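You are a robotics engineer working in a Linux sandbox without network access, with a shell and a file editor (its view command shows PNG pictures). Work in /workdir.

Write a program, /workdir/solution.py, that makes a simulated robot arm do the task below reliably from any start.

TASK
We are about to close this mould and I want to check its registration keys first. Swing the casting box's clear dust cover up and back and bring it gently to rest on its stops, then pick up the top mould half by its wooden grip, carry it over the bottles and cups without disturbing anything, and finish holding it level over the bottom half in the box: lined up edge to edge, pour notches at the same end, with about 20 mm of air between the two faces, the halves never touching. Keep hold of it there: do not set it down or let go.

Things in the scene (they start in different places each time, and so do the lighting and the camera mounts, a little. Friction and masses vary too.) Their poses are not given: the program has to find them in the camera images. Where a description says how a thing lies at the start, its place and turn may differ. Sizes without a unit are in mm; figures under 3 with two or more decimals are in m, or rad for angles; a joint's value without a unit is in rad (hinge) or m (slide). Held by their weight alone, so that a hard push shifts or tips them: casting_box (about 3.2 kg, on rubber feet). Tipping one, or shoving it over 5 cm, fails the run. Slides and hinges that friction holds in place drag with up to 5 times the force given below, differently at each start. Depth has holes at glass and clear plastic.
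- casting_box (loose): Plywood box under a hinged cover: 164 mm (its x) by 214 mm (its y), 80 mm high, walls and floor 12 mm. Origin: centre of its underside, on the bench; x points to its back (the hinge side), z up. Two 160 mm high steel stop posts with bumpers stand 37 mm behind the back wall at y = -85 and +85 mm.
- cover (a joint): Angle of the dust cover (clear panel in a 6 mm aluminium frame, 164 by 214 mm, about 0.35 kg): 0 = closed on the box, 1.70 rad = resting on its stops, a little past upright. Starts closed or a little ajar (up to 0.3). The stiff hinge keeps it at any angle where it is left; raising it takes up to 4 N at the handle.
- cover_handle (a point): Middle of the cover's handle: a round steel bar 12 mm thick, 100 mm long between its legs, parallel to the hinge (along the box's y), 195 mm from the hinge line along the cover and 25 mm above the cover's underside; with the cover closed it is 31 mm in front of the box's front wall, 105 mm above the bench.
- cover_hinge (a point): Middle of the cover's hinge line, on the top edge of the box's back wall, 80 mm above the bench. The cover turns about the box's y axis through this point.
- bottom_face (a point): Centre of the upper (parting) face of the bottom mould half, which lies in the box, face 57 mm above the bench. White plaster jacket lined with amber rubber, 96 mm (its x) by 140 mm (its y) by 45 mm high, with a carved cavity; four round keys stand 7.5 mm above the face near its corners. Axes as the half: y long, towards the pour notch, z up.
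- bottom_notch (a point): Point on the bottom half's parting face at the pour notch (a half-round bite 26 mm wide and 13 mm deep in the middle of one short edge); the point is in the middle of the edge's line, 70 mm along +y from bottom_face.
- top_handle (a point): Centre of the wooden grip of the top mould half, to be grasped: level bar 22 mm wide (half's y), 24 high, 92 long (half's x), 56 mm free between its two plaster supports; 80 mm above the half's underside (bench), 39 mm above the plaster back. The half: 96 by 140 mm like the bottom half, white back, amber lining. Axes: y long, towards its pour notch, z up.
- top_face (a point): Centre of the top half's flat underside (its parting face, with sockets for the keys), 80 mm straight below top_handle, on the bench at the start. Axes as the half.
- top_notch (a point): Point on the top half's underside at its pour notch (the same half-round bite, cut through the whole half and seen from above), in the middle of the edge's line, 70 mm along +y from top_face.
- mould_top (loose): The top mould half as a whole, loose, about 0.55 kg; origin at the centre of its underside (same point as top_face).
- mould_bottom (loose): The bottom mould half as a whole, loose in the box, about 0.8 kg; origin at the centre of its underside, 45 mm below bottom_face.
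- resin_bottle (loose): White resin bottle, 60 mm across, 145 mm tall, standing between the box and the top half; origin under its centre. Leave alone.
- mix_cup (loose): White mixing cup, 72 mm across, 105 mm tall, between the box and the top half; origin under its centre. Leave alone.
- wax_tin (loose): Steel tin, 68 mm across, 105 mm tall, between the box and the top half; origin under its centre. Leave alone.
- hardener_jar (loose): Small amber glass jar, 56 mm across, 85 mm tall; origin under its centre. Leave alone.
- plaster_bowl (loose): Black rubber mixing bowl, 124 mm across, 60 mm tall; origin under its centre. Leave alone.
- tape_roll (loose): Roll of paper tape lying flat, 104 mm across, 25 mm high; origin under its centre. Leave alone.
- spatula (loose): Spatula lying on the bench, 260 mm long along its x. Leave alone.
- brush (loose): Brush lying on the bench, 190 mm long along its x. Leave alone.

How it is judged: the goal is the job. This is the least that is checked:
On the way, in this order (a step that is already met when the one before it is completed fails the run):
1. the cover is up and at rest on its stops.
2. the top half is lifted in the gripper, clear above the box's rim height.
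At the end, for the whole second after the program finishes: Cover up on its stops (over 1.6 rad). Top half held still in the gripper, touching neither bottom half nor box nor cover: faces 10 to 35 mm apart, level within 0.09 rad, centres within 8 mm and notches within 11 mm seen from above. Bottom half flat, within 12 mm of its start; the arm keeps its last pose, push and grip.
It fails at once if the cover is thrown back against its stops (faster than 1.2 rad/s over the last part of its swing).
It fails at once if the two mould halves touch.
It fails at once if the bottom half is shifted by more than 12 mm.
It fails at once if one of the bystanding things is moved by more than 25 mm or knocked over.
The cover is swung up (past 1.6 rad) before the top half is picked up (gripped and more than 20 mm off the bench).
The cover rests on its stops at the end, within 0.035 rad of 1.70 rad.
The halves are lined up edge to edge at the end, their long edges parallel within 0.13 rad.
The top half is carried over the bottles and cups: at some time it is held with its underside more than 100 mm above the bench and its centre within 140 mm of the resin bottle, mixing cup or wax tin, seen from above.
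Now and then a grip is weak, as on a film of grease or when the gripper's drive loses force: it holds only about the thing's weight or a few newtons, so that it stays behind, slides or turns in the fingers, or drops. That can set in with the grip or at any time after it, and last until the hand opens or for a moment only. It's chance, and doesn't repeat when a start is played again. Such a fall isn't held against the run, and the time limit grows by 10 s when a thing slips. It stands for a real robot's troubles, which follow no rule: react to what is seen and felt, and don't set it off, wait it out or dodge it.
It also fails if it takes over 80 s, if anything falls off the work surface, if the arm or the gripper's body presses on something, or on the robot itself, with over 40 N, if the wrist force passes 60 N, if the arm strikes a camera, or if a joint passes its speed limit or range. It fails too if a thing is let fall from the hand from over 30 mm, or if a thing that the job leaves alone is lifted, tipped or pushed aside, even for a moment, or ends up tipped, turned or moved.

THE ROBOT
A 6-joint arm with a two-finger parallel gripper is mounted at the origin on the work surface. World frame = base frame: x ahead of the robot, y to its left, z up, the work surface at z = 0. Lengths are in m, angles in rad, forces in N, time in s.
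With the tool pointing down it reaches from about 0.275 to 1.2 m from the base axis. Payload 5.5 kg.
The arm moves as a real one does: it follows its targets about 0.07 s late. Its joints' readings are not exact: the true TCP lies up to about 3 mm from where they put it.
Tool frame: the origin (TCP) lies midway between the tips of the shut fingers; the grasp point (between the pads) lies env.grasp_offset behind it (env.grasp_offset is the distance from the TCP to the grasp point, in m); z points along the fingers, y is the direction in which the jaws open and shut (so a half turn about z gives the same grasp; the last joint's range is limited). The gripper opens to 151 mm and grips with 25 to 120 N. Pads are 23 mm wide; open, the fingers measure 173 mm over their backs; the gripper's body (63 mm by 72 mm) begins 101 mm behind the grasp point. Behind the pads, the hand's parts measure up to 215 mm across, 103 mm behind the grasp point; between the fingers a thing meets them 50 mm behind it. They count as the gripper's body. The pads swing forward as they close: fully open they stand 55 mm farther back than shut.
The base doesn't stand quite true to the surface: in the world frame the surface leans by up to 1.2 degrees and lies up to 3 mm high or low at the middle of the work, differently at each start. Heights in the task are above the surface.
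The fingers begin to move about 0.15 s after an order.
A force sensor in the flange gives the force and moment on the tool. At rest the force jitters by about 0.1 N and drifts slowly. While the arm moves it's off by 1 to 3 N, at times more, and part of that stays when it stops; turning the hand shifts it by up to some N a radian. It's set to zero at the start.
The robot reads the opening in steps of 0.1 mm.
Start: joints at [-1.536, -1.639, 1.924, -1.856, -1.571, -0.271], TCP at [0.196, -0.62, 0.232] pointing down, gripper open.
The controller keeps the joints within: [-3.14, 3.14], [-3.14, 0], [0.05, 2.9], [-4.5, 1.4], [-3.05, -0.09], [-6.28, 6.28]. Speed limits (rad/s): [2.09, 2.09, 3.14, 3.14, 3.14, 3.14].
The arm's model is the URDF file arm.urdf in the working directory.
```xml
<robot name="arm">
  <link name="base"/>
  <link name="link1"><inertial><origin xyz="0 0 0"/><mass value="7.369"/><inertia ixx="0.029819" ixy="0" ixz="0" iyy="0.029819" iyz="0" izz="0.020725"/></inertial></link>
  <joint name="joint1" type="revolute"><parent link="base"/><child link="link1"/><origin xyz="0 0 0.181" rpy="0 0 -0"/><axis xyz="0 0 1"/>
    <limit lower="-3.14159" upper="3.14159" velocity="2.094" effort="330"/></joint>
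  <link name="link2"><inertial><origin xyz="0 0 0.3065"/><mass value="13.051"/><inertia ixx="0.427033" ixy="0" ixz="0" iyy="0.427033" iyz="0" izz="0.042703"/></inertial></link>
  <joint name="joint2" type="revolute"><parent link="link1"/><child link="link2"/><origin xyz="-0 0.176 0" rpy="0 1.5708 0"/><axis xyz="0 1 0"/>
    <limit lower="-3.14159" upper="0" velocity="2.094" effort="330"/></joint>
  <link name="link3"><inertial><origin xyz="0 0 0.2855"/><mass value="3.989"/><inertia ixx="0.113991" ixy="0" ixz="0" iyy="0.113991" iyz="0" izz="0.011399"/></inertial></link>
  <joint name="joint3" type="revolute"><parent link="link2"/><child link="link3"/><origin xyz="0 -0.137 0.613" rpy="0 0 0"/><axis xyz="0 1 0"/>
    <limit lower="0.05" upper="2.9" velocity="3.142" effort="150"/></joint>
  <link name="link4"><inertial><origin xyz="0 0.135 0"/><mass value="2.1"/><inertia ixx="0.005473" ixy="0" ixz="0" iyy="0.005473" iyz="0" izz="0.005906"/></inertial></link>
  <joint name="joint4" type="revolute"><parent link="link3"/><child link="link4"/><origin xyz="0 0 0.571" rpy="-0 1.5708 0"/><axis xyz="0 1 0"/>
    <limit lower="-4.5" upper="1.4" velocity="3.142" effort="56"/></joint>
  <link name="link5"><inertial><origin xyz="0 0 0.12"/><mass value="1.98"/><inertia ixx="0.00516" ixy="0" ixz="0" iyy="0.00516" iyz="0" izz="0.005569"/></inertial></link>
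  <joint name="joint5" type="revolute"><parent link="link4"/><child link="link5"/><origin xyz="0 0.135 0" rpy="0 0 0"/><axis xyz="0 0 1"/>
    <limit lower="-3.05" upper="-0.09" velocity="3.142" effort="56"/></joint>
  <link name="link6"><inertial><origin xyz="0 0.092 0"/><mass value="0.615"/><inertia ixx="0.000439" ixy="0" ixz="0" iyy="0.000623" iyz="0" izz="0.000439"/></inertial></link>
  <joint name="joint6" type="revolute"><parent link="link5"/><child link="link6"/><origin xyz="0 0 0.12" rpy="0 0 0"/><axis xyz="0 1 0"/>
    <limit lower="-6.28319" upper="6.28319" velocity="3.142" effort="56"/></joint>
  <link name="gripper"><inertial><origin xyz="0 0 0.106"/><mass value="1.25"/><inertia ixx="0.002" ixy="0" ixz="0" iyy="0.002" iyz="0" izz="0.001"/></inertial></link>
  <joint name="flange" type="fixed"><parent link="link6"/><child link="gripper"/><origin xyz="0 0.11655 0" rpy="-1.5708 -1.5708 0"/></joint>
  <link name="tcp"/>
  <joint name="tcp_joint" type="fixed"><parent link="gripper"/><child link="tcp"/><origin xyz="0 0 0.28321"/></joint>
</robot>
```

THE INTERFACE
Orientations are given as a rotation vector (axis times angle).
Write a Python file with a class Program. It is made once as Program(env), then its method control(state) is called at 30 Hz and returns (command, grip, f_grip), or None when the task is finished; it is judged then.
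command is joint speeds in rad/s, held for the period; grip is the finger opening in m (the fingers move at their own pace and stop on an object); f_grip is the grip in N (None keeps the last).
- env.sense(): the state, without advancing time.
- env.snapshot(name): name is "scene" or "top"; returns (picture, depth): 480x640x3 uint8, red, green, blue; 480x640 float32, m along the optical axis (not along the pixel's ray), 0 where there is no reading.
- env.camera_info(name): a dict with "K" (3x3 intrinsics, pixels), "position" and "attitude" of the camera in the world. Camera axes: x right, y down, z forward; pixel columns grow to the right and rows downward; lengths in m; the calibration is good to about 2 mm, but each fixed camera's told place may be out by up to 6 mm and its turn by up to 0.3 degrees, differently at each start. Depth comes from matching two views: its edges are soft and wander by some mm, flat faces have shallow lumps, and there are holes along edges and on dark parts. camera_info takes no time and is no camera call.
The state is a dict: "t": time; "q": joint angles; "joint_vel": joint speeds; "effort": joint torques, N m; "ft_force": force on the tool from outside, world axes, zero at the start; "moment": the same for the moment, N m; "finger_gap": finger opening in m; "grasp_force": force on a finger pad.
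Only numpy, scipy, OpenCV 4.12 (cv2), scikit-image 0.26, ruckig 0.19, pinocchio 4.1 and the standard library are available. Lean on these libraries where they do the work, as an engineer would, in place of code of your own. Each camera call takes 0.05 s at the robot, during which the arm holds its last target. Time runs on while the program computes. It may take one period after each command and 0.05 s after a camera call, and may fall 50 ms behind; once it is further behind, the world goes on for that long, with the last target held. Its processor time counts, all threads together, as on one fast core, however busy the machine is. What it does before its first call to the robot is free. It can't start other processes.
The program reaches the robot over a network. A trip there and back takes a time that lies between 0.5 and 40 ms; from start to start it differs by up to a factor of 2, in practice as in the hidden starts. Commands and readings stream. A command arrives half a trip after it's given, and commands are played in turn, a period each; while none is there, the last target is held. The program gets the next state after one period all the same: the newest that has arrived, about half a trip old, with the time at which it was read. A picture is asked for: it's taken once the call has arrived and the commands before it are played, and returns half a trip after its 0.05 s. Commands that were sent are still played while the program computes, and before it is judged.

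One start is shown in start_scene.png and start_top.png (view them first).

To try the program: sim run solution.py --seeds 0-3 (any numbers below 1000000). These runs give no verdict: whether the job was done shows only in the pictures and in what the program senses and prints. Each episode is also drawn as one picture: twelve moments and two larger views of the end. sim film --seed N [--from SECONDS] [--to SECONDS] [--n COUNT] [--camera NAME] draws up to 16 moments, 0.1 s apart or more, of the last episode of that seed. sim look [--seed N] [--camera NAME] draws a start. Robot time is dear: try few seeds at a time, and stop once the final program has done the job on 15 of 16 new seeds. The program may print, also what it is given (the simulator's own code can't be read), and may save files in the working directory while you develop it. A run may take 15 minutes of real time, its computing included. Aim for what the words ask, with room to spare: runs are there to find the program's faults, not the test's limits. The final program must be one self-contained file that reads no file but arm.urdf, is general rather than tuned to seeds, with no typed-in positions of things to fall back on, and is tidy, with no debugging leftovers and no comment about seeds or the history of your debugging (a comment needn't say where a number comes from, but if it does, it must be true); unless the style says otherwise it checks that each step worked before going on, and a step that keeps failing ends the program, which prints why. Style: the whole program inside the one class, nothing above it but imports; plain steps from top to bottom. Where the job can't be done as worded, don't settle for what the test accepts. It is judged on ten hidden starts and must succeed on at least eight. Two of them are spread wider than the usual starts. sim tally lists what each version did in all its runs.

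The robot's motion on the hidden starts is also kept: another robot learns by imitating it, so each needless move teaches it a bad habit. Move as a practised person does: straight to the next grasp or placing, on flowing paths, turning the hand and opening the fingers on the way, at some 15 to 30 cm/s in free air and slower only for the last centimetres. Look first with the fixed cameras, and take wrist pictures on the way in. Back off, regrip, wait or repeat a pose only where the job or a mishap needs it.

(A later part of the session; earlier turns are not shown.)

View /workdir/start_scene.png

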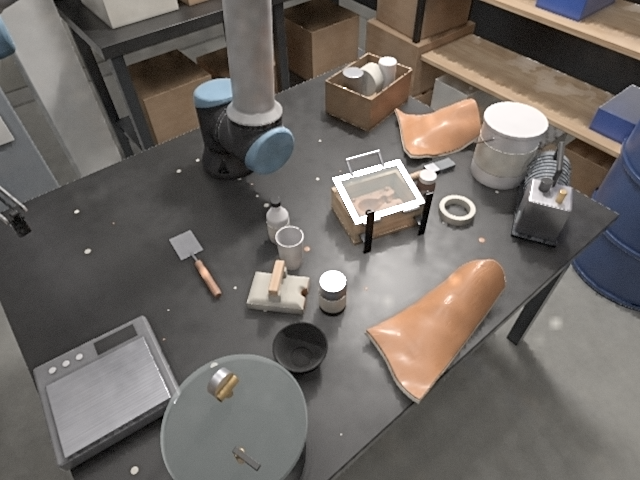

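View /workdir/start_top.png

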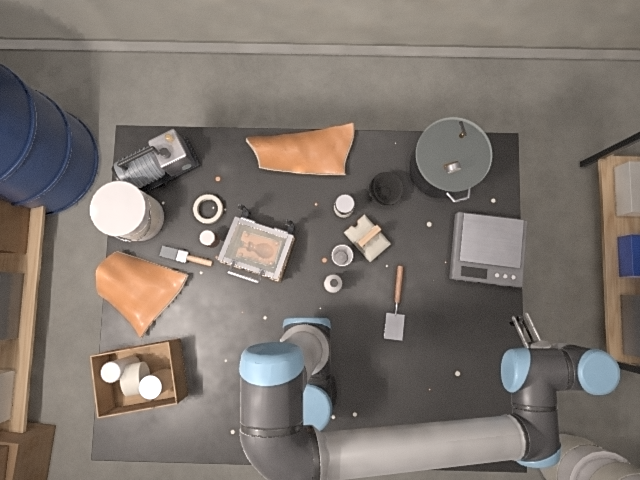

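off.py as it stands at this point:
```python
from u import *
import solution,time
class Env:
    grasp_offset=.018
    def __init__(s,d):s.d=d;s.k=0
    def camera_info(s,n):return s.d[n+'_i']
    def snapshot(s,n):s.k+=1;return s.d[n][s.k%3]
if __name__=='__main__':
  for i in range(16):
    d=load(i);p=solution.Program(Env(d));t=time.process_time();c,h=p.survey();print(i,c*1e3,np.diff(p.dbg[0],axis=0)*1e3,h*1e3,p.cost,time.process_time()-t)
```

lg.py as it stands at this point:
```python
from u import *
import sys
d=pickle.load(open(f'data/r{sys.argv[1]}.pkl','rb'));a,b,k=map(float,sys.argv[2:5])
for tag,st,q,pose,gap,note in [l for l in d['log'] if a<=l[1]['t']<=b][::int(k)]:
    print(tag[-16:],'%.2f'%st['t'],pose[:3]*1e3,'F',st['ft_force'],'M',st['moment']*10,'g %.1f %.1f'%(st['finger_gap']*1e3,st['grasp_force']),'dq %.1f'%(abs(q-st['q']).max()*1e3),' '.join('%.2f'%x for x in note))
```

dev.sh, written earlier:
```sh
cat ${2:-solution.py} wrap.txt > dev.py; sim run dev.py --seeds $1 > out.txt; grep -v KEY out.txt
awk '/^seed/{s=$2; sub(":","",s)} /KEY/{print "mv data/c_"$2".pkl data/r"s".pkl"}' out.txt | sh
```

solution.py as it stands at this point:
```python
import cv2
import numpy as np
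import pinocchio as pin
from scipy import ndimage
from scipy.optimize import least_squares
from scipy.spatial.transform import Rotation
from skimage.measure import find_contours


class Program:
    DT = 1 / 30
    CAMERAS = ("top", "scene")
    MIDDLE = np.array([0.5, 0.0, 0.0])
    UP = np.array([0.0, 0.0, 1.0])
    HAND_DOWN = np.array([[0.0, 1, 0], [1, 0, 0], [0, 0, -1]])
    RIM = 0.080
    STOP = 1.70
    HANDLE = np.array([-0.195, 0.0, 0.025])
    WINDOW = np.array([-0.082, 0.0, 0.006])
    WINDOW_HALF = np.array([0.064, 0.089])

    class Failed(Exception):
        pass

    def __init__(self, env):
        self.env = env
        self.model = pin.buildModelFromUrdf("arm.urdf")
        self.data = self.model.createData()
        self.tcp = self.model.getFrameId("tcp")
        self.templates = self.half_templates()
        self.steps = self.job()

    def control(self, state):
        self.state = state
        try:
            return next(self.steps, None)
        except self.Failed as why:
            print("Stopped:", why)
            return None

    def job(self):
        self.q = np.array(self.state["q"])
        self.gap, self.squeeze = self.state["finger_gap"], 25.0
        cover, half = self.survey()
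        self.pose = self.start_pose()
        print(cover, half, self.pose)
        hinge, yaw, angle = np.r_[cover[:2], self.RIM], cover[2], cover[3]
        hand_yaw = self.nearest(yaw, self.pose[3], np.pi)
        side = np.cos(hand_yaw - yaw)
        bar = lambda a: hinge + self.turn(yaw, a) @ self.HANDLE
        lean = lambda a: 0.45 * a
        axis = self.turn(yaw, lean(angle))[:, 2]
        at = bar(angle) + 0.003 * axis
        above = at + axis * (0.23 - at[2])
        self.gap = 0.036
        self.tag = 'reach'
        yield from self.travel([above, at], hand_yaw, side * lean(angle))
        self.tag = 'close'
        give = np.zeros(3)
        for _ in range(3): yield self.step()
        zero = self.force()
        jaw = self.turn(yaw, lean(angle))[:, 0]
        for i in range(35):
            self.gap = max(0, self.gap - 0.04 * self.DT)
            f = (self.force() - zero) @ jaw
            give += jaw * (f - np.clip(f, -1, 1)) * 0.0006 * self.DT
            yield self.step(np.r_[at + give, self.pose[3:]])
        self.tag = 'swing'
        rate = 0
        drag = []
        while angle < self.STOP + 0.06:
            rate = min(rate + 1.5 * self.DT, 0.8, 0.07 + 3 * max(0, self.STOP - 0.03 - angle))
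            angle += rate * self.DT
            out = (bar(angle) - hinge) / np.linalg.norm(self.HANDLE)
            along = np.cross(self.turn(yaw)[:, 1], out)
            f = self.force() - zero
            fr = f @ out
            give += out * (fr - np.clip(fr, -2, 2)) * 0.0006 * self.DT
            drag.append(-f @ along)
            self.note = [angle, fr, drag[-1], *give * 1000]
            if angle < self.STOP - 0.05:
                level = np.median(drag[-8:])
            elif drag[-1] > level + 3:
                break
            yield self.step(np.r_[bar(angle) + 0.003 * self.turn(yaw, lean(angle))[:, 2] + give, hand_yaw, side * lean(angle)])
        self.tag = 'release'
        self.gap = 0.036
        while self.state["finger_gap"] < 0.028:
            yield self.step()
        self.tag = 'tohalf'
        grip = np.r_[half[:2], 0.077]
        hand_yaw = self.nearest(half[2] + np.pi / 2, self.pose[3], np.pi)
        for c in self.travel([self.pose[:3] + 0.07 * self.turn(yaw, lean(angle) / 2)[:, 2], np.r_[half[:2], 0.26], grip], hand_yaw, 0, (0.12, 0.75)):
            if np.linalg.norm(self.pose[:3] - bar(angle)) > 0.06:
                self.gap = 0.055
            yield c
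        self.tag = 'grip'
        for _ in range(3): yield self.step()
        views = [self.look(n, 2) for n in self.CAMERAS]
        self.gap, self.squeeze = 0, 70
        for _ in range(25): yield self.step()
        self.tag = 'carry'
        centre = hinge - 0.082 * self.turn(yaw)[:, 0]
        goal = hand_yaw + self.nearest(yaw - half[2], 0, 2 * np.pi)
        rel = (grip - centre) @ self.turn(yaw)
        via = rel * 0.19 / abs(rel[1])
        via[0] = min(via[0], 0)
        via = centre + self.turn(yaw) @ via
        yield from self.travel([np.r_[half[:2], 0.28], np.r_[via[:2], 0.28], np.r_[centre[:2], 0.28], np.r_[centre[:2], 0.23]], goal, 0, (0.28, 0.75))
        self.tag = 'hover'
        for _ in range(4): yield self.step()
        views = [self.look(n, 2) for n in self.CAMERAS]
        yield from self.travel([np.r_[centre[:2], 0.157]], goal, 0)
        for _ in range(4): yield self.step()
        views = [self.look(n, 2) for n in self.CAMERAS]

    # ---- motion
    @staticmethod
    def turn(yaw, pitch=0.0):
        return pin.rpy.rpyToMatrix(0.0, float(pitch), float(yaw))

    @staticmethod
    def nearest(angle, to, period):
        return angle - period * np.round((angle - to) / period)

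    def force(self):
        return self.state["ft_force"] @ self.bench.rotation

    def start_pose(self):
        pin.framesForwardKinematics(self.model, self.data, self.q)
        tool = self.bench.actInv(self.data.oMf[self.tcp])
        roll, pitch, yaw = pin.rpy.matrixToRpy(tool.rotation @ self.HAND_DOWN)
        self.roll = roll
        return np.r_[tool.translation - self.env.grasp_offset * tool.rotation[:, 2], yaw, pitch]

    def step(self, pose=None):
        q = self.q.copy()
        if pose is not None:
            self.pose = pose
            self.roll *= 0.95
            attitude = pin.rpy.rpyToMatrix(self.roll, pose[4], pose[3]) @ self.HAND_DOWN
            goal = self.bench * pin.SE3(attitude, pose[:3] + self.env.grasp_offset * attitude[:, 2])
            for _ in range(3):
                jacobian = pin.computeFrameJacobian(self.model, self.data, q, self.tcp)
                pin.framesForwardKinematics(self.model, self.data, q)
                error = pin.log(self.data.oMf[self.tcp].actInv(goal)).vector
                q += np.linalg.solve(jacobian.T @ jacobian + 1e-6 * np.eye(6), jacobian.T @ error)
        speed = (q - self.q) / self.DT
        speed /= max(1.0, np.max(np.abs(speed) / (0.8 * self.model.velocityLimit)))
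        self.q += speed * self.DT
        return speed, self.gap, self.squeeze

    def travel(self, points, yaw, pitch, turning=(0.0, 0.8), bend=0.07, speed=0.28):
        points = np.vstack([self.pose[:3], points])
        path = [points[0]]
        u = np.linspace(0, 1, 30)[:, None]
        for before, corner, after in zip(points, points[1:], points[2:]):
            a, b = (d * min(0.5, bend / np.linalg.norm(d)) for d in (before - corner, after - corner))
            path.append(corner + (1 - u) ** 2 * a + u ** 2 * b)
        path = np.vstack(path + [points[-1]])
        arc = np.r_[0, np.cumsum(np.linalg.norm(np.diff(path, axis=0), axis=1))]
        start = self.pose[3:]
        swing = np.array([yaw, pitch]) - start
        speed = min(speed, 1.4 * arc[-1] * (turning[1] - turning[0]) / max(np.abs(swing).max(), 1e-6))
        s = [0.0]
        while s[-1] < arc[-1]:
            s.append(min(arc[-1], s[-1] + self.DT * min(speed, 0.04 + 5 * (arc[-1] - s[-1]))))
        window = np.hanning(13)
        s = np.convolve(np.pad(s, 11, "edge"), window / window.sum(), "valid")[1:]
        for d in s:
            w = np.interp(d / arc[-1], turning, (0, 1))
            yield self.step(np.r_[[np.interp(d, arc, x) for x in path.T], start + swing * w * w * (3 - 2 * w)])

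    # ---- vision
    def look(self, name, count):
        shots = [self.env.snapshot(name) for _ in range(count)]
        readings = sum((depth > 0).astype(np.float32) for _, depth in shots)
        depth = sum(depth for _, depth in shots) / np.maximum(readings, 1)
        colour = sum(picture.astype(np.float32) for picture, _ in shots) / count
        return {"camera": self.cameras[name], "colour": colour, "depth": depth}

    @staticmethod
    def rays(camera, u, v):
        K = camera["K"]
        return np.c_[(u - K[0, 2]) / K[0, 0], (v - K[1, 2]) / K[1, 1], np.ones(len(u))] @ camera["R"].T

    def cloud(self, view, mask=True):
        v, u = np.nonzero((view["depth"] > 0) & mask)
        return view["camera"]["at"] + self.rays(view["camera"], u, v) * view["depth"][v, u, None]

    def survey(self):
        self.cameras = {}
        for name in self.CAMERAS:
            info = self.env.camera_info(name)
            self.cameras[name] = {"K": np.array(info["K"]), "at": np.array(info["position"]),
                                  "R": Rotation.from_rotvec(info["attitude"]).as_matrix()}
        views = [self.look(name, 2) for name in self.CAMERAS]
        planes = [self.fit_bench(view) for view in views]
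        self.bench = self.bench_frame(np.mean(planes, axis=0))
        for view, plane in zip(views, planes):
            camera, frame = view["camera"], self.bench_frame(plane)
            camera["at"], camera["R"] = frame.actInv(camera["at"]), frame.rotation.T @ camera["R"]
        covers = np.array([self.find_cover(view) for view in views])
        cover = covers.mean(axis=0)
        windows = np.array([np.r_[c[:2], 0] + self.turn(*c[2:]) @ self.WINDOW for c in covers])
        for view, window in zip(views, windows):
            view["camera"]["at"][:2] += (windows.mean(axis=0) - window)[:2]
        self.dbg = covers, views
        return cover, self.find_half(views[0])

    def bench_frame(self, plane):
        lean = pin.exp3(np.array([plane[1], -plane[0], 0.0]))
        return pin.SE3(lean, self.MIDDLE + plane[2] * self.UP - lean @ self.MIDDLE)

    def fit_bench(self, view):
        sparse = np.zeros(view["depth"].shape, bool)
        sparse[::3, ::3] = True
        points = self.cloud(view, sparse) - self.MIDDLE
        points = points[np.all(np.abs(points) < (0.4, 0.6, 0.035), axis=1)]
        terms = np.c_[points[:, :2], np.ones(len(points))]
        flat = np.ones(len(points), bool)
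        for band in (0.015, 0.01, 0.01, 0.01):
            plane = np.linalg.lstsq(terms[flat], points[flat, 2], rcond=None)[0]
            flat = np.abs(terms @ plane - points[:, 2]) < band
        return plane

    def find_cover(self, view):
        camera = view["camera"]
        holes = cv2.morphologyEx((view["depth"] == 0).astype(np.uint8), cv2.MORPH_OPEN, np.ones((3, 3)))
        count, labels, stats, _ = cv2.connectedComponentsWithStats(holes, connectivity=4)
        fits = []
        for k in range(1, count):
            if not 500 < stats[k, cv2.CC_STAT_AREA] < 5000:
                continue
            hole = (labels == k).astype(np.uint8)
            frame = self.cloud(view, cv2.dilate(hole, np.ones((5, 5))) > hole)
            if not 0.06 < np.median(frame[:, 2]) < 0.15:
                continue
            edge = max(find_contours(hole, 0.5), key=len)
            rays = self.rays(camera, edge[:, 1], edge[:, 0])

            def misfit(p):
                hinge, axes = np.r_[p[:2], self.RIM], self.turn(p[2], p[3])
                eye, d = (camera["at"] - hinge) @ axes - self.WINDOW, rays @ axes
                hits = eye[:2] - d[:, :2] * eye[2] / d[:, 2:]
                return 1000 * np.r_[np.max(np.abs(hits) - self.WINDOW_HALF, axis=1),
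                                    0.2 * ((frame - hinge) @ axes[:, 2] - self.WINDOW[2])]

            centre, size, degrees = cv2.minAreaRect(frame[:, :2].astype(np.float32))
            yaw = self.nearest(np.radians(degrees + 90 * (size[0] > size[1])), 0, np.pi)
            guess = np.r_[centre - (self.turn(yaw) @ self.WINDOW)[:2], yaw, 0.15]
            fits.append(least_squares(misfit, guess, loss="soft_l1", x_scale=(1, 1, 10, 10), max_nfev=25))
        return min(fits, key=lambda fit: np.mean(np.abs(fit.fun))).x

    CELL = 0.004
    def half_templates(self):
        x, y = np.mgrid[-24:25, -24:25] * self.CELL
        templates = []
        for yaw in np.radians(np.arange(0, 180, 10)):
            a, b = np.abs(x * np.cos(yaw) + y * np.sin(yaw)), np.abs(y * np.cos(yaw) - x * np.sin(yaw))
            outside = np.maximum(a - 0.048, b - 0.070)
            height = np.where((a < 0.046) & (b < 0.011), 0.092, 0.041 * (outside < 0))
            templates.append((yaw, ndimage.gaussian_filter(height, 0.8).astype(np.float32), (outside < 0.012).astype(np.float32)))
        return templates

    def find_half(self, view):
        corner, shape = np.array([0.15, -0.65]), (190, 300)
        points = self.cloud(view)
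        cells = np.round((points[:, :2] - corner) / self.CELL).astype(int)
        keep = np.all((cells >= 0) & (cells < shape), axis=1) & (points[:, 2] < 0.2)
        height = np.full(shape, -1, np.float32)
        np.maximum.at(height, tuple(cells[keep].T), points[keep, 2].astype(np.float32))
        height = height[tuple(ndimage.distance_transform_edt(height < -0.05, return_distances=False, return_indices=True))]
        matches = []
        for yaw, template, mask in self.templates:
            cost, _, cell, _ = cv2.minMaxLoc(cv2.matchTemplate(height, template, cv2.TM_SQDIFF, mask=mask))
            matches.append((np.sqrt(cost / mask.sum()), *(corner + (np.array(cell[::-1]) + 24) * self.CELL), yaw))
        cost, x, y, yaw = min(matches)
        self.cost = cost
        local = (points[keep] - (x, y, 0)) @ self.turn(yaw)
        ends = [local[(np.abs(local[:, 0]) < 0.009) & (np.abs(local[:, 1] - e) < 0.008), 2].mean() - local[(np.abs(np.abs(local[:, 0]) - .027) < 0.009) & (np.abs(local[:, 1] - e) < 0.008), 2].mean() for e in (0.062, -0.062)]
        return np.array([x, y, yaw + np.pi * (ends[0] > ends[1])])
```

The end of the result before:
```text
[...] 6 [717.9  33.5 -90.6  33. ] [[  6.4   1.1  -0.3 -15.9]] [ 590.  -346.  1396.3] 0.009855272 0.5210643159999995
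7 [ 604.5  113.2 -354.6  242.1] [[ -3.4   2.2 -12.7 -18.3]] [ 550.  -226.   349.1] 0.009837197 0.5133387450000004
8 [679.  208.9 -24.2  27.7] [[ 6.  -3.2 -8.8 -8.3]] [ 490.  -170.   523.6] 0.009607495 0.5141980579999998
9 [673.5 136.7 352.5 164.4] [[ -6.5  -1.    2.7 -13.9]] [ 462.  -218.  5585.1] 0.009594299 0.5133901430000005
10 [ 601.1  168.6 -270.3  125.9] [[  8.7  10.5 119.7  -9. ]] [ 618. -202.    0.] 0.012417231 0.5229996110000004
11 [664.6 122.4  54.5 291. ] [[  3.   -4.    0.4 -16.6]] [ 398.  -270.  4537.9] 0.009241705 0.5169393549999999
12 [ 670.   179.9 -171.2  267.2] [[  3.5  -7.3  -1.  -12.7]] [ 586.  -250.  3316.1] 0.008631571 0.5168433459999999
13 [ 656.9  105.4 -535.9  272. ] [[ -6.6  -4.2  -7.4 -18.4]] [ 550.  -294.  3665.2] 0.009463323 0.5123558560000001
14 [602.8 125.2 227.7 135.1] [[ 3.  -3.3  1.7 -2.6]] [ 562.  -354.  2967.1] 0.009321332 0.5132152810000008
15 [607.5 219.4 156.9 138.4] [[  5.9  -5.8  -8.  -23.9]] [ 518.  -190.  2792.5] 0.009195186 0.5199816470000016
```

```bash
cd /workdir; python - <<'E'
s=open('solution.py').read()
s=s.replace("""            centre, size, degrees = cv2.minAreaRect(frame[:, :2].astype(np.float32))
            yaw = self.nearest(np.radians(degrees + 90 * (size[0] > size[1])), 0, np.pi)
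            guess = np.r_[centre - (self.turn(yaw) @ self.WINDOW)[:2], yaw, 0.15]
            fits.append(least_squares(misfit, guess, loss="soft_l1", x_scale=(1, 1, 10, 10), max_nfev=25))
""","""            for yaw in (-0.7, 0.0, 0.7):
                guess = np.r_[(frame.mean(axis=0) - self.turn(yaw) @ self.WINDOW)[:2], yaw, 0.15]
                fits.append(least_squares(misfit, guess, loss="soft_l1", x_scale=(1, 1, 10, 10), ftol=1e-4, max_nfev=25))
""").replace("0.2 * ((frame","0.1 * ((frame")
open('solution.py','w').write(s)
E
python off.py; sh dev.sh 0-2
```

```text
0 [ 587.   119.2 -366.7  163.1] [[ -9.2  -1.3  -7.  -17. ]] [ 450.  -290.  2268.9] 0.011006871 0.5314574329999999
1 [658.1  81.7 138.7 256.8] [[  9.9 -14.8  -0.1 -29.5]] [ 558.  -234.  4886.9] 0.010249 0.51951137
2 [ 585.3  162.8 -379.6   81.2] [[ -8.1   1.5 -10.5 -24.8]] [ 538.  -366.  3141.6] 0.01106077 0.5267653559999999
3 [ 674.    -5.2 -357.5  120.4] [[ -1.9   4.8  -2.5 -14.1]] [ 450.  -358.   698.1] 0.010499266 0.5263109309999998
4 [612.8 233.5 -44.9 263.4] [[ -1.    2.1   9.3 -22.7]] [ 558.  -326.  5410.5] 0.009970782 0.5142185110000002
5 [690.3 186.3 -75.5  12.3] [[  2.3  -7.2   7.3 -22. ]] [ 554.  -362.  1396.3] 0.009335131 0.5221669020000004
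6 [717.9  33.5 -90.7  34.7] [[  6.5   1.2  -0.6 -21.4]] [ 590.  -346.  1396.3] 0.009851693 0.528857372
7 [ 604.5  113.3 -355.4  238.8] [[ -3.8   2.3 -14.5 -19.4]] [ 546.  -226.   349.1] 0.009844197 0.5450530650000003
8 [679.  208.8 -24.1  29.3] [[  6.1  -3.2  -8.8 -10.1]] [ 490.  -170.   523.6] 0.009597157 0.5433821129999998
9 [673.3 136.7 352.2 166.4] [[ -6.4  -0.8   1.2 -24.1]] [ 462.  -218.  5585.1] 0.009572021 0.5510381320000004
10 [ 597.   164.8 -334.1  124.5] [[  0.5   2.8  -8.8 -12.5]] [ 618. -202.    0.] 0.011718239 0.5508431910000002
11 [664.5 122.4  54.2 292.5] [[  3.1  -3.9  -0.1 -21.9]] [ 398.  -270.  4537.9] 0.009229218 0.5401028229999998
12 [ 669.8  179.9 -171.9  270.3] [[  3.6  -7.3  -2.7 -22. ]] [ 586.  -250.  3316.1] 0.008682231 0.543829347
13 [ 656.8  105.5 -536.8  271.9] [[ -6.7  -4.1  -7.9 -23.1]] [ 550.  -294.  3665.2] 0.0095447665 0.5343950100000008
14 [602.7 125.3 227.4 137.2] [[  3.   -3.1  -0.4 -14.2]] [ 562.  -354.  2967.1] 0.009473647 0.536316588
15 [607.6 219.3 156.7 139.5] [[  6.   -5.9  -8.4 -24.7]] [ 518.  -190.  2792.5] 0.009192735 0.5295408500000001
seed 0: ran (20.25 s, 0.14 s of it while the program computed)
  peaks (forces smoothed over 0.04 s; joint_speed as a share of its limit): {'wrist_N': 19.96, 'joint_speed': 0.76}
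  printed:
    [ 0.58696859  0.11919831 -0.3665981   0.16384499] [ 0.45      -0.29       2.0943951] [ 1.94891930e-01 -6.16370551e-01  2.52255578e-01 -2.83579884e+00
     -1.20809372e-03]
seed 1: ran (18.02 s, 0.17 s of it while the program computed)
  peaks (forces smoothed over 0.04 s; joint_speed as a share of its limit): {'wrist_N': 18.16, 'joint_speed': 0.55}
  printed:
    [0.65816592 0.08171843 0.13854951 0.25564978] [ 0.558      -0.234       4.88692191] [ 0.19160203 -0.61917261  0.24665666 -2.83573698  0.01482499]
seed 2: ran (21.26 s, 0.08 s of it while the program computed)
  peaks (forces smoothed over 0.04 s; joint_speed as a share of its limit): {'wrist_N': 18.39, 'joint_speed': 0.59}
  printed:
    [ 0.58524917  0.16285869 -0.3795451   0.07976861] [ 0.538      -0.37        3.14159265] [ 0.19699639 -0.61570251  0.25900015 -2.83586208 -0.00990086]
seed 0 drawn, picture: /workdir/pics/film_19_0.png
seed 1 drawn, picture: /workdir/pics/film_19_1.png
seed 2 drawn, picture: /workdir/pics/film_19_2.png
3 run
```

View /workdir/pics/film_19_0.png

```bash
cd /workdir; python lg.py 0 4 21 4; python lg.py 2 4.5 10.5 4
```

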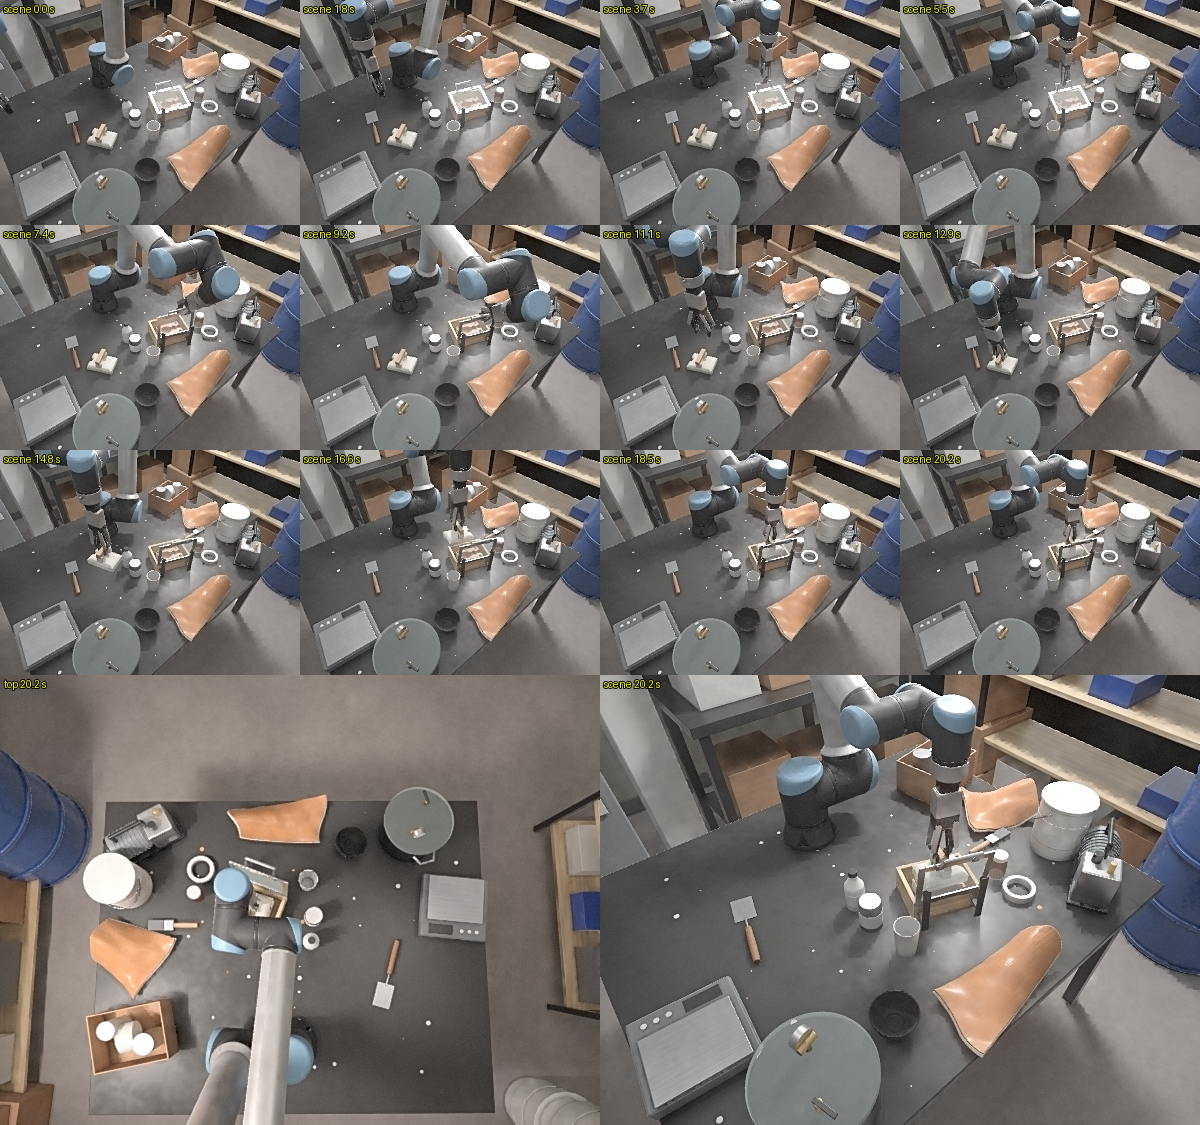

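```text
reach 4.01 [411.4 186.6 139.5] F [ 3.2 -1.3 -0.6] M [-2.  -3.5  0. ] g 36.0 0.0 dq 2.4 
close 4.14 [411.4 186.6 139.5] F [ 3.1 -1.7 -0.1] M [-1.9 -3.6  0. ] g 36.0 0.0 dq 0.1 
close 4.28 [411.4 186.6 139.5] F [ 3.4 -1.4  0.1] M [-1.9 -3.5  0.1] g 36.0 0.0 dq 0.0 
close 4.41 [411.4 186.6 139.5] F [ 3.5 -1.3  0. ] M [-1.8 -3.5  0. ] g 33.8 0.0 dq 0.0 
close 4.54 [411.4 186.6 139.5] F [ 3.2 -1.5 -0.1] M [-1.8 -3.5  0. ] g 28.4 0.0 dq 0.0 
close 4.67 [411.4 186.6 139.5] F [ 3.2 -1.3 -0.3] M [-1.8 -3.5  0. ] g 23.2 0.0 dq 0.0 
close 4.81 [411.4 186.6 139.5] F [ 3.2 -1.6 -0.1] M [-1.9 -3.4  0.1] g 17.8 0.0 dq 0.0 
close 4.94 [411.  186.8 139.5] F [-8.5  2.5  7.8] M [14.8 47.   1.2] g 12.7 7.0 dq 0.6 
close 5.08 [410.3 187.  139.5] F [-2.1  0.5  0.8] M [ 7.9 18.   0.8] g 9.7 25.4 dq 0.8 
close 5.21 [410.2 187.1 139.6] F [ 2.1 -0.3 -3.4] M [3.8 0.  0.3] g 9.7 24.9 dq 0.4 
close 5.34 [410.2 187.1 139.6] F [ 2.3 -0.4 -3.2] M [ 3.8 -0.8  0.4] g 9.7 24.9 dq 0.4 
swing 5.47 [411.1 186.7 142.7] F [ 4.2 -0.2 -7.9] M [  3.3 -11.   -0.1] g 9.7 25.0 dq 10.5 0.18 -2.88 7.35 -1.16 0.44 0.09
swing 5.61 [413.9 185.7 150.7] F [ 3.8  0.7 -8.2] M [ 4.9 -9.2 -0.3] g 9.7 25.0 dq 25.1 0.22 -2.60 7.77 -1.08 0.41 0.06
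swing 5.74 [418.8 183.8 163.4] F [ 2.6  1.2 -7.7] M [ 9.1 -3.3 -0.6] g 9.7 25.0 dq 38.3 0.29 -1.85 7.70 -1.05 0.40 0.04
swing 5.88 [427.  180.6 180.3] F [ 0.7  2.  -7.6] M [13.2  3.2 -1.1] g 9.7 25.1 dq 49.9 0.39 -0.72 8.43 -1.05 0.40 0.04
swing 6.01 [437.6 176.5 198. ] F [-4.2  5.2 -4.3] M [19.9 20.1 -1.5] g 9.7 25.2 dq 50.7 0.50 4.92 9.03 -1.12 0.43 0.10
swing 6.14 [449.7 171.9 214.5] F [-6.4  5.8 -1.9] M [23.9 25.5 -2.6] g 9.7 25.2 dq 48.1 0.60 7.25 9.24 -1.38 0.53 0.33
swing 6.28 [463.4 166.6 229.6] F [-6.7  6.4 -0.8] M [26.4 25.5 -3.9] g 9.7 25.1 dq 46.6 0.71 7.39 9.65 -1.64 0.63 0.62
swing 6.41 [478.5 160.8 243.1] F [-6.3  6.9  0.3] M [28.6 24.6 -5.8] g 9.7 25.0 dq 46.9 0.82 7.09 9.52 -1.88 0.72 0.95
swing 6.54 [494.9 154.6 254.8] F [-7.   7.3  2.8] M [32.1 26.8 -7.7] g 9.7 25.0 dq 47.1 0.92 8.60 9.71 -2.12 0.81 1.36
swing 6.67 [512.3 147.9 264.6] F [-5.6  8.6  4.3] M [ 34.5  25.5 -10.2] g 9.7 24.9 dq 47.2 1.03 8.61 9.25 -2.32 0.89 1.79
swing 6.81 [530.6 140.9 272.4] F [-4.7  8.6  5.3] M [ 36.7  23.9 -13.1] g 9.7 24.9 dq 47.2 1.14 8.26 8.97 -2.48 0.95 2.28
swing 6.94 [549.5 133.6 278.1] F [-3.6  9.7  7.6] M [ 38.7  22.8 -16.1] g 9.7 24.8 dq 47.1 1.24 9.31 8.83 -2.61 1.00 2.86
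swing 7.08 [568.9 126.1 281.7] F [-2.7 10.6  9.3] M [ 40.8  21.6 -19.7] g 9.7 24.8 dq 46.9 1.35 10.05 9.09 -2.69 1.03 3.47
swing 7.21 [588.5 118.6 283.1] F [-1.7 11.2 10.4] M [ 42.4  20.4 -23.3] g 9.7 24.8 dq 46.4 1.46 10.06 9.33 -2.70 1.04 4.12
swing 7.34 [603.5 112.9 282.9] F [ 2.4 10.4 14.1] M [ 45.9  22.9 -27.6] g 9.7 25.0 dq 34.0 1.54 13.40 6.50 -2.65 1.02 4.87
swing 7.47 [613.3 109.1 282.3] F [ 2.5 11.9 10.2] M [ 43.   11.9 -30.9] g 9.6 24.6 dq 22.1 1.59 9.04 7.03 -2.57 0.99 5.58
swing 7.61 [619.8 106.6 281.5] F [ 2.5 12.1  8.4] M [ 41.7   7.4 -32.7] g 9.6 24.6 dq 14.5 1.63 7.02 7.02 -2.50 0.96 6.00
swing 7.74 [624.  105.  280.9] F [ 2.2 12.7  6.4] M [ 39.7   2.2 -33.8] g 9.6 24.7 dq 9.6 1.65 4.80 7.24 -2.45 0.94 6.29
swing 7.88 [626.8 103.9 280.5] F [ 2.1 11.6  6. ] M [ 35.4   1.4 -31.1] g 9.6 24.7 dq 6.4 1.66 4.43 6.93 -2.40 0.92 6.50
swing 8.01 [628.6 103.2 280.2] F [ 1.5 11.2  4.8] M [ 34.6  -1.3 -31.7] g 9.6 24.7 dq 4.4 1.67 3.07 7.08 -2.38 0.91 6.61
swing 8.14 [630.3 102.6 279.8] F [ 1.5 11.5  4.8] M [ 34.2  -1.9 -31.9] g 9.5 24.7 dq 4.2 1.68 2.98 7.20 -2.37 0.91 6.68
swing 8.28 [632.  101.9 279.4] F [ 1.6 11.5  4.6] M [ 34.3  -1.6 -32.2] g 9.5 24.7 dq 4.3 1.69 2.75 7.16 -2.35 0.90 6.75
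swing 8.41 [633.7 101.3 279. ] F [0.7 9.8 4.9] M [ 30.1  -0.1 -28.3] g 9.5 24.8 dq 4.3 1.70 2.87 7.50 -2.33 0.89 6.84
swing 8.54 [635.3 100.6 278.6] F [ 1.6 10.6  4.8] M [ 31.1  -0.8 -29.6] g 9.5 24.8 dq 4.3 1.71 2.94 6.92 -2.31 0.89 6.91
swing 8.68 [637.  100.  278.2] F [ 1.4 10.3  5.6] M [ 32.3   1.3 -30.2] g 9.5 24.9 dq 4.3 1.72 3.54 7.25 -2.29 0.88 6.98
swing 8.81 [638.7  99.3 277.7] F [ 1.6 10.5  4.7] M [ 31.3  -0.7 -30.2] g 9.5 24.7 dq 4.3 1.73 2.72 6.88 -2.27 0.87 7.06
swing 8.94 [640.4  98.7 277.3] F [-0.4 10.9  5.8] M [ 33.5   6.2 -30. ] g 9.5 24.8 dq 4.3 1.74 3.11 9.19 -2.25 0.86 7.13
release 9.07 [640.4  98.7 277.3] F [-5.7 10.5  9. ] M [ 36.   28.4 -24.3] g 9.5 25.1 dq 2.2 
release 9.21 [640.4  98.7 277.3] F [ 1.7 -2.2 -2. ] M [ -9.6 -22.4   0.3] g 21.1 0.0 dq 0.3 
tohalf 9.34 [641.   98.4 279. ] F [ 1.8 -1.4 -1.9] M [ -9.1 -22.1  -0. ] g 35.9 0.0 dq 3.8 
tohalf 9.47 [647.7  95.9 296.2] F [ 1.5 -1.6 -4.3] M [ -9.9 -23.7  -0. ] g 35.9 0.0 dq 32.8 
tohalf 9.61 [655.9  83.7 326.7] F [ 3.8 -0.8 -2.2] M [ -8.1 -23.9  -1.7] g 35.9 0.0 dq 45.5 
tohalf 9.74 [642.6  50.1 332.3] F [4.4 0.  1.5] M [ -5.9 -20.7  -2.5] g 35.9 0.0 dq 29.0 
tohalf 9.88 [624.8  17.8 326.5] F [ 2.5 -2.  -1.4] M [ -9.7 -22.4   0.6] g 47.7 0.0 dq 42.5 
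tohalf 10.01 [606.7 -14.1 319.6] F [ 1.7 -0.3 -3.6] M [ -7.9 -22.1   0.1] g 55.0 0.0 dq 56.0 
tohalf 10.14 [588.6 -46.  312.7] F [ 2.8 -0.1 -3. ] M [ -5.5 -20.8  -0.1] g 55.0 0.0 dq 74.9 
tohalf 10.28 [570.5 -77.9 305.8] F [ 1.2 -1.2 -1.5] M [ -3.  -18.8  -0.3] g 55.0 0.0 dq 96.8 
tohalf 10.41 [ 552.3 -109.8  299. ] F [ 0.5  0.8 -0.6] M [ -0.4 -15.8  -0.4] g 55.0 0.0 dq 122.2 
tohalf 10.54 [ 534.2 -141.7  292.1] F [ 2.2  0.1 -0.1] M [  1.4 -12.   -0.4] g 55.0 0.0 dq 143.3 
tohalf 10.68 [ 516.1 -173.6  285.2] F [0.3 0.3 0.9] M [ 2.2 -7.9 -0.3] g 55.0 0.0 dq 154.4 
tohalf 10.81 [ 498.  -205.5  278.3] F [-1.5 -0.5  0.1] M [ 1.9 -4.4 -0.1] g 55.0 0.0 dq 151.2 
tohalf 10.94 [ 479.9 -237.4  271.1] F [-0.9 -0.1 -0.6] M [ 1.  -1.5  0. ] g 55.0 0.0 dq 131.7 
tohalf 11.07 [ 463.3 -266.5  255.3] F [-2.5 -0.   0. ] M [-0.9  1.3  0.2] g 55.0 0.0 dq 91.8 
tohalf 11.21 [ 452.8 -285.1  225.3] F [-3.6 -0.4  1. ] M [-3.3  3.1  0.2] g 55.0 0.0 dq 44.8 
tohalf 11.34 [ 450.  -290.   188.6] F [-3.  -0.6  0.3] M [-2.6  2.2  0.1] g 55.0 0.0 dq 54.1 
tohalf 11.47 [ 450.  -290.   151.3] F [-1.4  0.1 -1.8] M [-0.4  0.6  0.2] g 55.0 0.0 dq 57.0 
tohalf 11.61 [ 450.  -290.   116.5] F [-2.4 -0.2  0.1] M [-0.3  0.6  0. ] g 55.0 0.0 dq 54.5 
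tohalf 11.74 [ 450.  -290.    92.6] F [-1.2 -1.4 -1. ] M [-0.5  0.4  0. ] g 55.0 0.0 dq 37.5 
tohalf 11.88 [ 450.  -290.    80.8] F [-1.8 -0.3 -1.2] M [-0.3  0.3  0. ] g 55.0 0.0 dq 18.5 
tohalf 12.01 [ 450.  -290.    77.2] F [-1.5 -0.3 -1.2] M [-0.5  0.4  0.1] g 55.0 0.0 dq 5.2 
grip 12.14 [ 450. -290.   77.] F [-1.4  0.2 -0.2] M [-0.4  0.3  0.1] g 55.0 0.0 dq 0.3 
grip 12.48 [ 450. -290.   77.] F [-1.6  0.4  0.3] M [-0.3  0.5  0.1] g 55.0 0.0 dq 0.0 
grip 12.62 [ 450. -290.   77.] F [-1.5  0.3  0.2] M [-0.4  0.4  0.1] g 53.5 0.0 dq 0.0 
grip 12.75 [ 450. -290.   77.] F [-1.7  0.3  0.2] M [-0.3  0.4  0.1] g 32.7 0.0 dq 0.0 
grip 12.88 [ 450. -290.   77.] F [-1.  -0.5  7.5] M [-2.4 -0.4  0.1] g 20.0 67.2 dq 0.8 
grip 13.02 [ 450. -290.   77.] F [-0.9 -0.3  7.5] M [-1.7 -0.1  0.1] g 20.0 67.3 dq 0.8 
grip 13.15 [ 450. -290.   77.] F [-0.9 -0.4  7.5] M [-1.8 -0.2  0.2] g 20.0 67.3 dq 0.8 
carry 13.28 [ 450.  -290.    77.1] F [-1.1 -0.5  7.6] M [-1.8 -0.1  0.2] g 20.0 67.3 dq 0.7 
carry 13.42 [ 450.  -290.    82.2] F [-1.5  0.4 -4.9] M [-1.  0.  0.] g 20.0 67.1 dq 10.6 
carry 13.55 [ 450.  -290.   100.7] F [-1.7  0.9 -7.4] M [-0.5  0.4  0.2] g 20.0 67.2 dq 32.0 
carry 13.68 [ 450.  -290.   124.2] F [-1.   0.5 -5.4] M [-0.7  0.4  0. ] g 20.0 67.2 dq 37.9 
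carry 13.82 [ 450.  -290.   147.8] F [-2.2 -0.5 -5.5] M [-0.9  0.4  0.1] g 20.0 67.2 dq 37.1 
carry 13.95 [ 450.  -290.   171.4] F [-3.1  0.3 -4.7] M [-0.6  0.5  0.1] g 20.0 67.2 dq 36.1 
carry 14.08 [ 450.  -290.   194.9] F [-1.8  0.7 -4. ] M [-0.7  0.4  0.1] g 20.0 67.2 dq 35.1 
carry 14.22 [ 450.  -289.7  218.5] F [-1.4  0.1 -5.4] M [-0.8  0.5  0. ] g 20.0 67.2 dq 34.3 
carry 14.35 [ 449.9 -285.3  241.6] F [-1.2 -0.3 -5.4] M [-2.3  0.2  0.1] g 20.0 67.2 dq 33.8 
carry 14.48 [ 449.5 -273.3  261.7] F [-1.8 -0.7 -4.3] M [-3.4  0.4  0. ] g 20.0 67.2 dq 30.5 
carry 14.62 [ 448.9 -253.7  274.5] F [-1.7 -1.4 -4.1] M [-2.9  0.4  0.1] g 20.0 67.2 dq 60.6 
carry 14.75 [ 448.3 -230.7  279.5] F [-1.2 -0.8 -4.1] M [-1.5  0.3  0.1] g 20.0 67.3 dq 114.4 
carry 14.88 [ 447.6 -207.2  280. ] F [-0.5 -1.3 -5.5] M [-0.9 -0.2 -0.1] g 20.0 67.3 dq 157.2 
carry 15.02 [ 446.9 -183.6  280. ] F [ 0.4 -1.6 -6.2] M [-1.  -0.5  0. ] g 20.0 67.3 dq 190.1 
carry 15.15 [ 446.2 -160.   280. ] F [ 1.2 -0.4 -5.2] M [-1.2 -0.7 -0.1] g 20.0 67.3 dq 213.8 
carry 15.28 [ 445.5 -136.4  280. ] F [ 3.8 -2.  -5.2] M [-1.6 -1.4 -0. ] g 20.0 67.3 dq 228.1 
carry 15.42 [ 444.8 -112.8  280. ] F [ 4.1 -4.4 -3.6] M [-1.9 -1.5  0. ] g 20.0 67.3 dq 233.0 
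carry 15.55 [444.2 -89.3 280. ] F [ 4.6 -6.6 -5.8] M [-2.6 -1.7  0.1] g 20.0 67.3 dq 228.8 
carry 15.68 [444.9 -65.7 280. ] F [ 5.9 -7.3 -5.5] M [-3.1 -1.3  0.4] g 20.0 67.3 dq 216.2 
carry 15.82 [447.2 -42.2 280. ] F [ 4.5 -8.7 -5. ] M [-3.6 -1.   0.4] g 20.0 67.3 dq 193.9 
carry 15.95 [451.2 -19.  280. ] F [ 3.7 -9.4 -5.2] M [-3.9 -0.7  0.6] g 20.0 67.3 dq 161.6 
carry 16.08 [456.7   4.  280. ] F [  4.1 -10.7  -5.3] M [-4.  -0.7  0.6] g 20.0 67.3 dq 119.0 
carry 16.22 [463.7  26.5 280. ] F [  2.5 -11.2  -5.1] M [-4.1 -0.4  0.7] g 20.0 67.3 dq 66.2 
carry 16.35 [472.   48.6 280. ] F [  2.2 -11.8  -5. ] M [-4.3 -0.4  0.8] g 20.0 67.3 dq 39.6 
carry 16.48 [480.5  70.6 280. ] F [  3.1 -11.   -5.7] M [-4.1 -1.1  0.8] g 20.0 67.3 dq 37.9 
carry 16.62 [488.9  92.6 279.9] F [  2.2 -11.6  -5.6] M [-4.3 -0.9  0.9] g 20.0 67.3 dq 36.6 
carry 16.75 [497.3 114.5 278.1] F [  2.3 -10.8  -4.7] M [-4.3 -1.1  0.8] g 20.0 67.3 dq 35.2 
carry 16.88 [505.5 135.8 272.2] F [  3.7 -11.6  -4.1] M [-4.2 -1.2  0.9] g 20.0 67.3 dq 32.7 
carry 17.02 [510.4 148.6 255.8] F [ 3.2 -9.1 -2.5] M [ 0.  -2.6  0.8] g 20.0 67.2 dq 27.7 
carry 17.15 [510.4 148.6 239.1] F [ 2.5 -9.7 -5.2] M [-2.6 -1.6  0.9] g 20.0 67.2 dq 22.5 
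carry 17.28 [510.4 148.6 231.4] F [  2.9 -10.7  -6.1] M [-4.4 -1.2  0.8] g 20.0 67.2 dq 10.2 
carry 17.42 [510.4 148.6 230. ] F [  2.7 -11.3  -6. ] M [-4.4 -1.1  0.9] g 20.0 67.2 dq 1.9 
hover 17.55 [510.4 148.6 230. ] F [  2.7 -11.4  -5.3] M [-4.5 -1.1  0.8] g 20.0 67.2 dq 0.6 
hover 17.88 [510.4 148.6 228.1] F [  2.3 -11.5  -5.1] M [-4.5 -0.8  0.9] g 20.0 67.2 dq 3.8 
hover 18.02 [510.4 148.6 210.1] F [  2.3 -10.8  -2.2] M [-4.5 -0.9  0.9] g 20.0 67.2 dq 29.1 
hover 18.15 [510.4 148.6 182. ] F [  2.1 -11.   -4.7] M [-4.2 -1.5  0.8] g 20.0 67.2 dq 40.9 
hover 18.28 [510.4 148.6 165. ] F [  3.7 -10.9  -6.9] M [-4.  -1.   0.9] g 20.0 67.2 dq 24.7 
hover 18.42 [510.4 148.6 158.1] F [  2.2 -10.7  -5.6] M [-4.2 -1.   0.8] g 20.0 67.2 dq 9.9 
hover 18.55 [510.4 148.6 157. ] F [  2.8 -10.6  -4.9] M [-4.2 -1.2  0.8] g 20.0 67.2 dq 1.7 
hover 18.68 [510.4 148.6 157. ] F [  2.7 -10.6  -4.5] M [-4.2 -1.1  0.8] g 20.0 67.2 dq 0.6 
close 4.52 [406.7 234.1 123.5] F [-0.5 -1.1  0.7] M [-0.8 -0.9  0.2] g 35.1 0.0 dq 0.0 
close 4.65 [406.7 234.1 123.5] F [-0.3 -1.   0.6] M [-0.9 -0.9  0. ] g 29.8 0.0 dq 0.0 
close 4.78 [406.7 234.1 123.5] F [-0.4 -0.9  0.8] M [-0.9 -0.9  0.1] g 24.5 0.0 dq 0.0 
close 4.92 [406.6 234.1 123.5] F [-6.1  0.7  5.7] M [ 6.8 23.   0.9] g 19.2 3.3 dq 0.1 
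close 5.05 [405.5 234.6 123.5] F [-17.1   6.3   7.7] M [27.3 64.6  1.5] g 14.1 9.3 dq 1.5 
close 5.18 [404.6 234.9 123.5] F [-7.8  2.3  2. ] M [12.5 28.9  1.2] g 9.8 25.5 dq 1.0 
close 5.32 [404.4 235.  123.5] F [-1.5  1.6 -4.1] M [8.1 3.3 0.4] g 9.7 24.9 dq 0.5 
close 5.45 [404.4 235.  123.5] F [-1.   1.2 -4.3] M [7.8 1.5 0.5] g 9.7 24.9 dq 0.5 
swing 5.58 [404.8 234.8 125.5] F [-0.3  1.9 -6.5] M [ 8.  -4.9  0.2] g 9.7 25.0 dq 7.3 0.09 -0.90 7.18 -2.27 0.91 0.09
swing 5.72 [406.4 234.2 132.5] F [ 1.   1.2 -7.3] M [ 7.7 -8.  -0.1] g 9.7 25.0 dq 23.1 0.13 -2.69 7.52 -2.24 0.89 0.08
swing 5.85 [409.8 232.9 144.4] F [-0.4  1.9 -8.3] M [10.8 -5.7 -0.4] g 9.7 25.0 dq 37.7 0.19 -2.00 8.76 -2.23 0.89 0.08
swing 5.98 [415.7 230.5 160.9] F [-1.2  3.4 -8.8] M [14.2 -2.5 -0.8] g 9.7 25.0 dq 50.7 0.28 -1.84 9.55 -2.22 0.88 0.07
swing 6.12 [424.5 227.  179.7] F [-3.7  4.1 -7. ] M [17.   4.5 -1.5] g 9.7 25.1 dq 55.3 0.39 0.30 9.00 -2.21 0.88 0.07
swing 6.25 [435.1 222.8 197.3] F [-5.5  4.6 -5.4] M [20.9 11.1 -2.4] g 9.7 25.0 dq 52.2 0.49 1.82 8.73 -2.21 0.88 0.07
swing 6.38 [447.2 217.9 213.8] F [-8.3  7.2 -3.4] M [26.2 20.  -3.4] g 9.7 25.1 dq 49.6 0.60 4.87 9.79 -2.34 0.93 0.19
swing 6.52 [460.9 212.5 228.8] F [-8.3  7.  -1.3] M [28.6 20.8 -4.8] g 9.7 25.0 dq 47.2 0.71 5.25 8.81 -2.51 1.00 0.38
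swing 6.65 [476.  206.4 242.2] F [-8.8  7.9 -0.6] M [30.9 21.5 -6.6] g 9.7 25.0 dq 45.2 0.81 5.34 9.58 -2.66 1.06 0.57
swing 6.78 [492.3 199.9 253.9] F [-8.7  9.1  2.5] M [34.5 25.8 -8.3] g 9.7 25.0 dq 45.5 0.92 7.08 8.80 -2.81 1.12 0.84
swing 6.92 [509.6 193.1 263.7] F [-8.1  9.2  4.9] M [ 35.3  22.2 -10.7] g 9.7 24.9 dq 45.6 1.03 8.09 8.12 -3.01 1.20 1.26
swing 7.05 [527.7 185.8 271.5] F [-7.3 10.5  4.8] M [ 36.5  19.3 -13.4] g 9.6 24.9 dq 45.6 1.13 6.98 8.71 -3.14 1.25 1.66
swing 7.18 [546.6 178.3 277.2] F [-7.  10.4  7.4] M [ 38.9  20.9 -16.1] g 9.6 24.9 dq 45.6 1.24 8.58 8.53 -3.25 1.30 2.12
swing 7.32 [565.9 170.6 280.8] F [-7.2 10.5  8.1] M [ 40.1  19.6 -19. ] g 9.6 24.8 dq 45.4 1.35 8.25 9.58 -3.31 1.32 2.64
swing 7.45 [585.4 162.8 282.1] F [-4.6 10.7  9.9] M [ 41.3  19.3 -22.2] g 9.6 24.8 dq 45.1 1.45 9.05 8.07 -3.33 1.33 3.16
swing 7.58 [600.6 156.7 282. ] F [-1.4 10.8 14.5] M [ 44.3  21.7 -25.9] g 9.6 25.0 dq 33.4 1.54 13.16 6.30 -3.28 1.31 3.89
swing 7.72 [610.5 152.8 281.3] F [-0.8 11.3  8.8] M [ 40.4   9.1 -28.9] g 9.6 24.7 dq 21.7 1.59 7.17 5.77 -3.21 1.28 4.51
swing 7.85 [617.  150.2 280.5] F [-1.5 11.3  8.5] M [ 39.7   6.8 -30.7] g 9.6 24.7 dq 14.4 1.63 6.63 6.66 -3.15 1.26 4.88
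swing 7.98 [621.3 148.5 279.9] F [-0.8 11.8  7.4] M [ 37.9   1.9 -31.8] g 9.6 24.7 dq 9.5 1.65 5.40 6.10 -3.09 1.23 5.19
swing 8.12 [624.1 147.4 279.4] F [-1.6 10.9  6.2] M [ 31.8   1.1 -27.7] g 9.5 24.8 dq 6.3 1.66 4.11 6.30 -3.05 1.22 5.37
swing 8.25 [625.9 146.6 279. ] F [-2.  11.4  4.7] M [ 32.3  -1.4 -29.4] g 9.5 24.8 dq 4.3 1.67 2.49 6.53 -3.03 1.21 5.46
swing 8.38 [627.6 146.  278.6] F [-1.8 11.   4.8] M [ 32.   -1.7 -29.5] g 9.5 24.8 dq 4.1 1.68 2.59 6.34 -3.02 1.21 5.51
swing 8.52 [629.3 145.3 278.2] F [-1.2 10.7  4.9] M [ 31.9  -1.5 -29.6] g 9.5 24.8 dq 4.2 1.69 2.80 5.72 -3.01 1.20 5.57
swing 8.65 [631.  144.6 277.8] F [-1.3 10.7  5.1] M [ 32.4  -0.9 -30. ] g 9.5 24.8 dq 4.2 1.70 2.92 5.81 -3.00 1.20 5.60
swing 8.78 [632.6 144.  277.4] F [-1.3 10.7  4.7] M [ 32.2  -1.1 -30.3] g 9.5 24.8 dq 4.2 1.71 2.49 5.77 -2.99 1.19 5.66
swing 8.92 [634.3 143.3 277. ] F [-0.9 10.7  5.2] M [ 32.3  -1.2 -30.5] g 9.5 24.8 dq 4.2 1.72 2.95 5.60 -2.96 1.18 5.75
swing 9.05 [636.  142.6 276.5] F [-0.8 10.9  6.1] M [ 33.    0.2 -30.9] g 9.5 24.9 dq 4.2 1.73 3.84 5.86 -2.94 1.17 5.83
swing 9.18 [637.6 142.  276. ] F [-3.5 11.4  5.6] M [ 34.4   6.7 -29.9] g 9.5 24.8 dq 4.2 1.74 2.44 8.28 -2.92 1.17 5.89
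release 9.32 [637.6 142.  276. ] F [-8.4 10.8  9.2] M [ 36.3  28.3 -23.4] g 9.5 25.0 dq 2.1 
release 9.45 [637.6 142.  276. ] F [-0.7 -1.4 -1.1] M [ -9.2 -21.4   0.1] g 21.1 0.0 dq 0.3 
tohalf 9.58 [638.3 141.7 277.8] F [-0.9 -1.3 -1.1] M [ -8.8 -21.1  -0.2] g 35.9 0.0 dq 3.7 
tohalf 9.72 [644.9 139.1 295. ] F [-0.9 -0.9 -2.9] M [ -9.4 -22.2  -0.1] g 35.9 0.0 dq 31.9 
tohalf 9.85 [655.1 126.7 325.2] F [-0.5  0.4 -2.9] M [ -7.7 -22.2  -1.8] g 35.9 0.0 dq 47.9 
tohalf 9.98 [651.6  91.  332.6] F [0.8 0.8 2.7] M [ -5.3 -19.2  -2.9] g 35.9 0.0 dq 30.6 
tohalf 10.12 [643.3  54.9 328.3] F [ 0.9 -1.3 -1.4] M [ -8.4 -21.3  -0.9] g 47.7 0.0 dq 37.3 
tohalf 10.25 [634.5  19.1 322.6] F [-0.  -2.  -1.1] M [ -9.3 -20.9  -0.9] g 55.0 0.0 dq 44.9 
tohalf 10.38 [625.6 -16.7 316.8] F [-0.7 -0.2 -0.6] M [-10.5 -18.8  -0.4] g 55.0 0.0 dq 56.6
```

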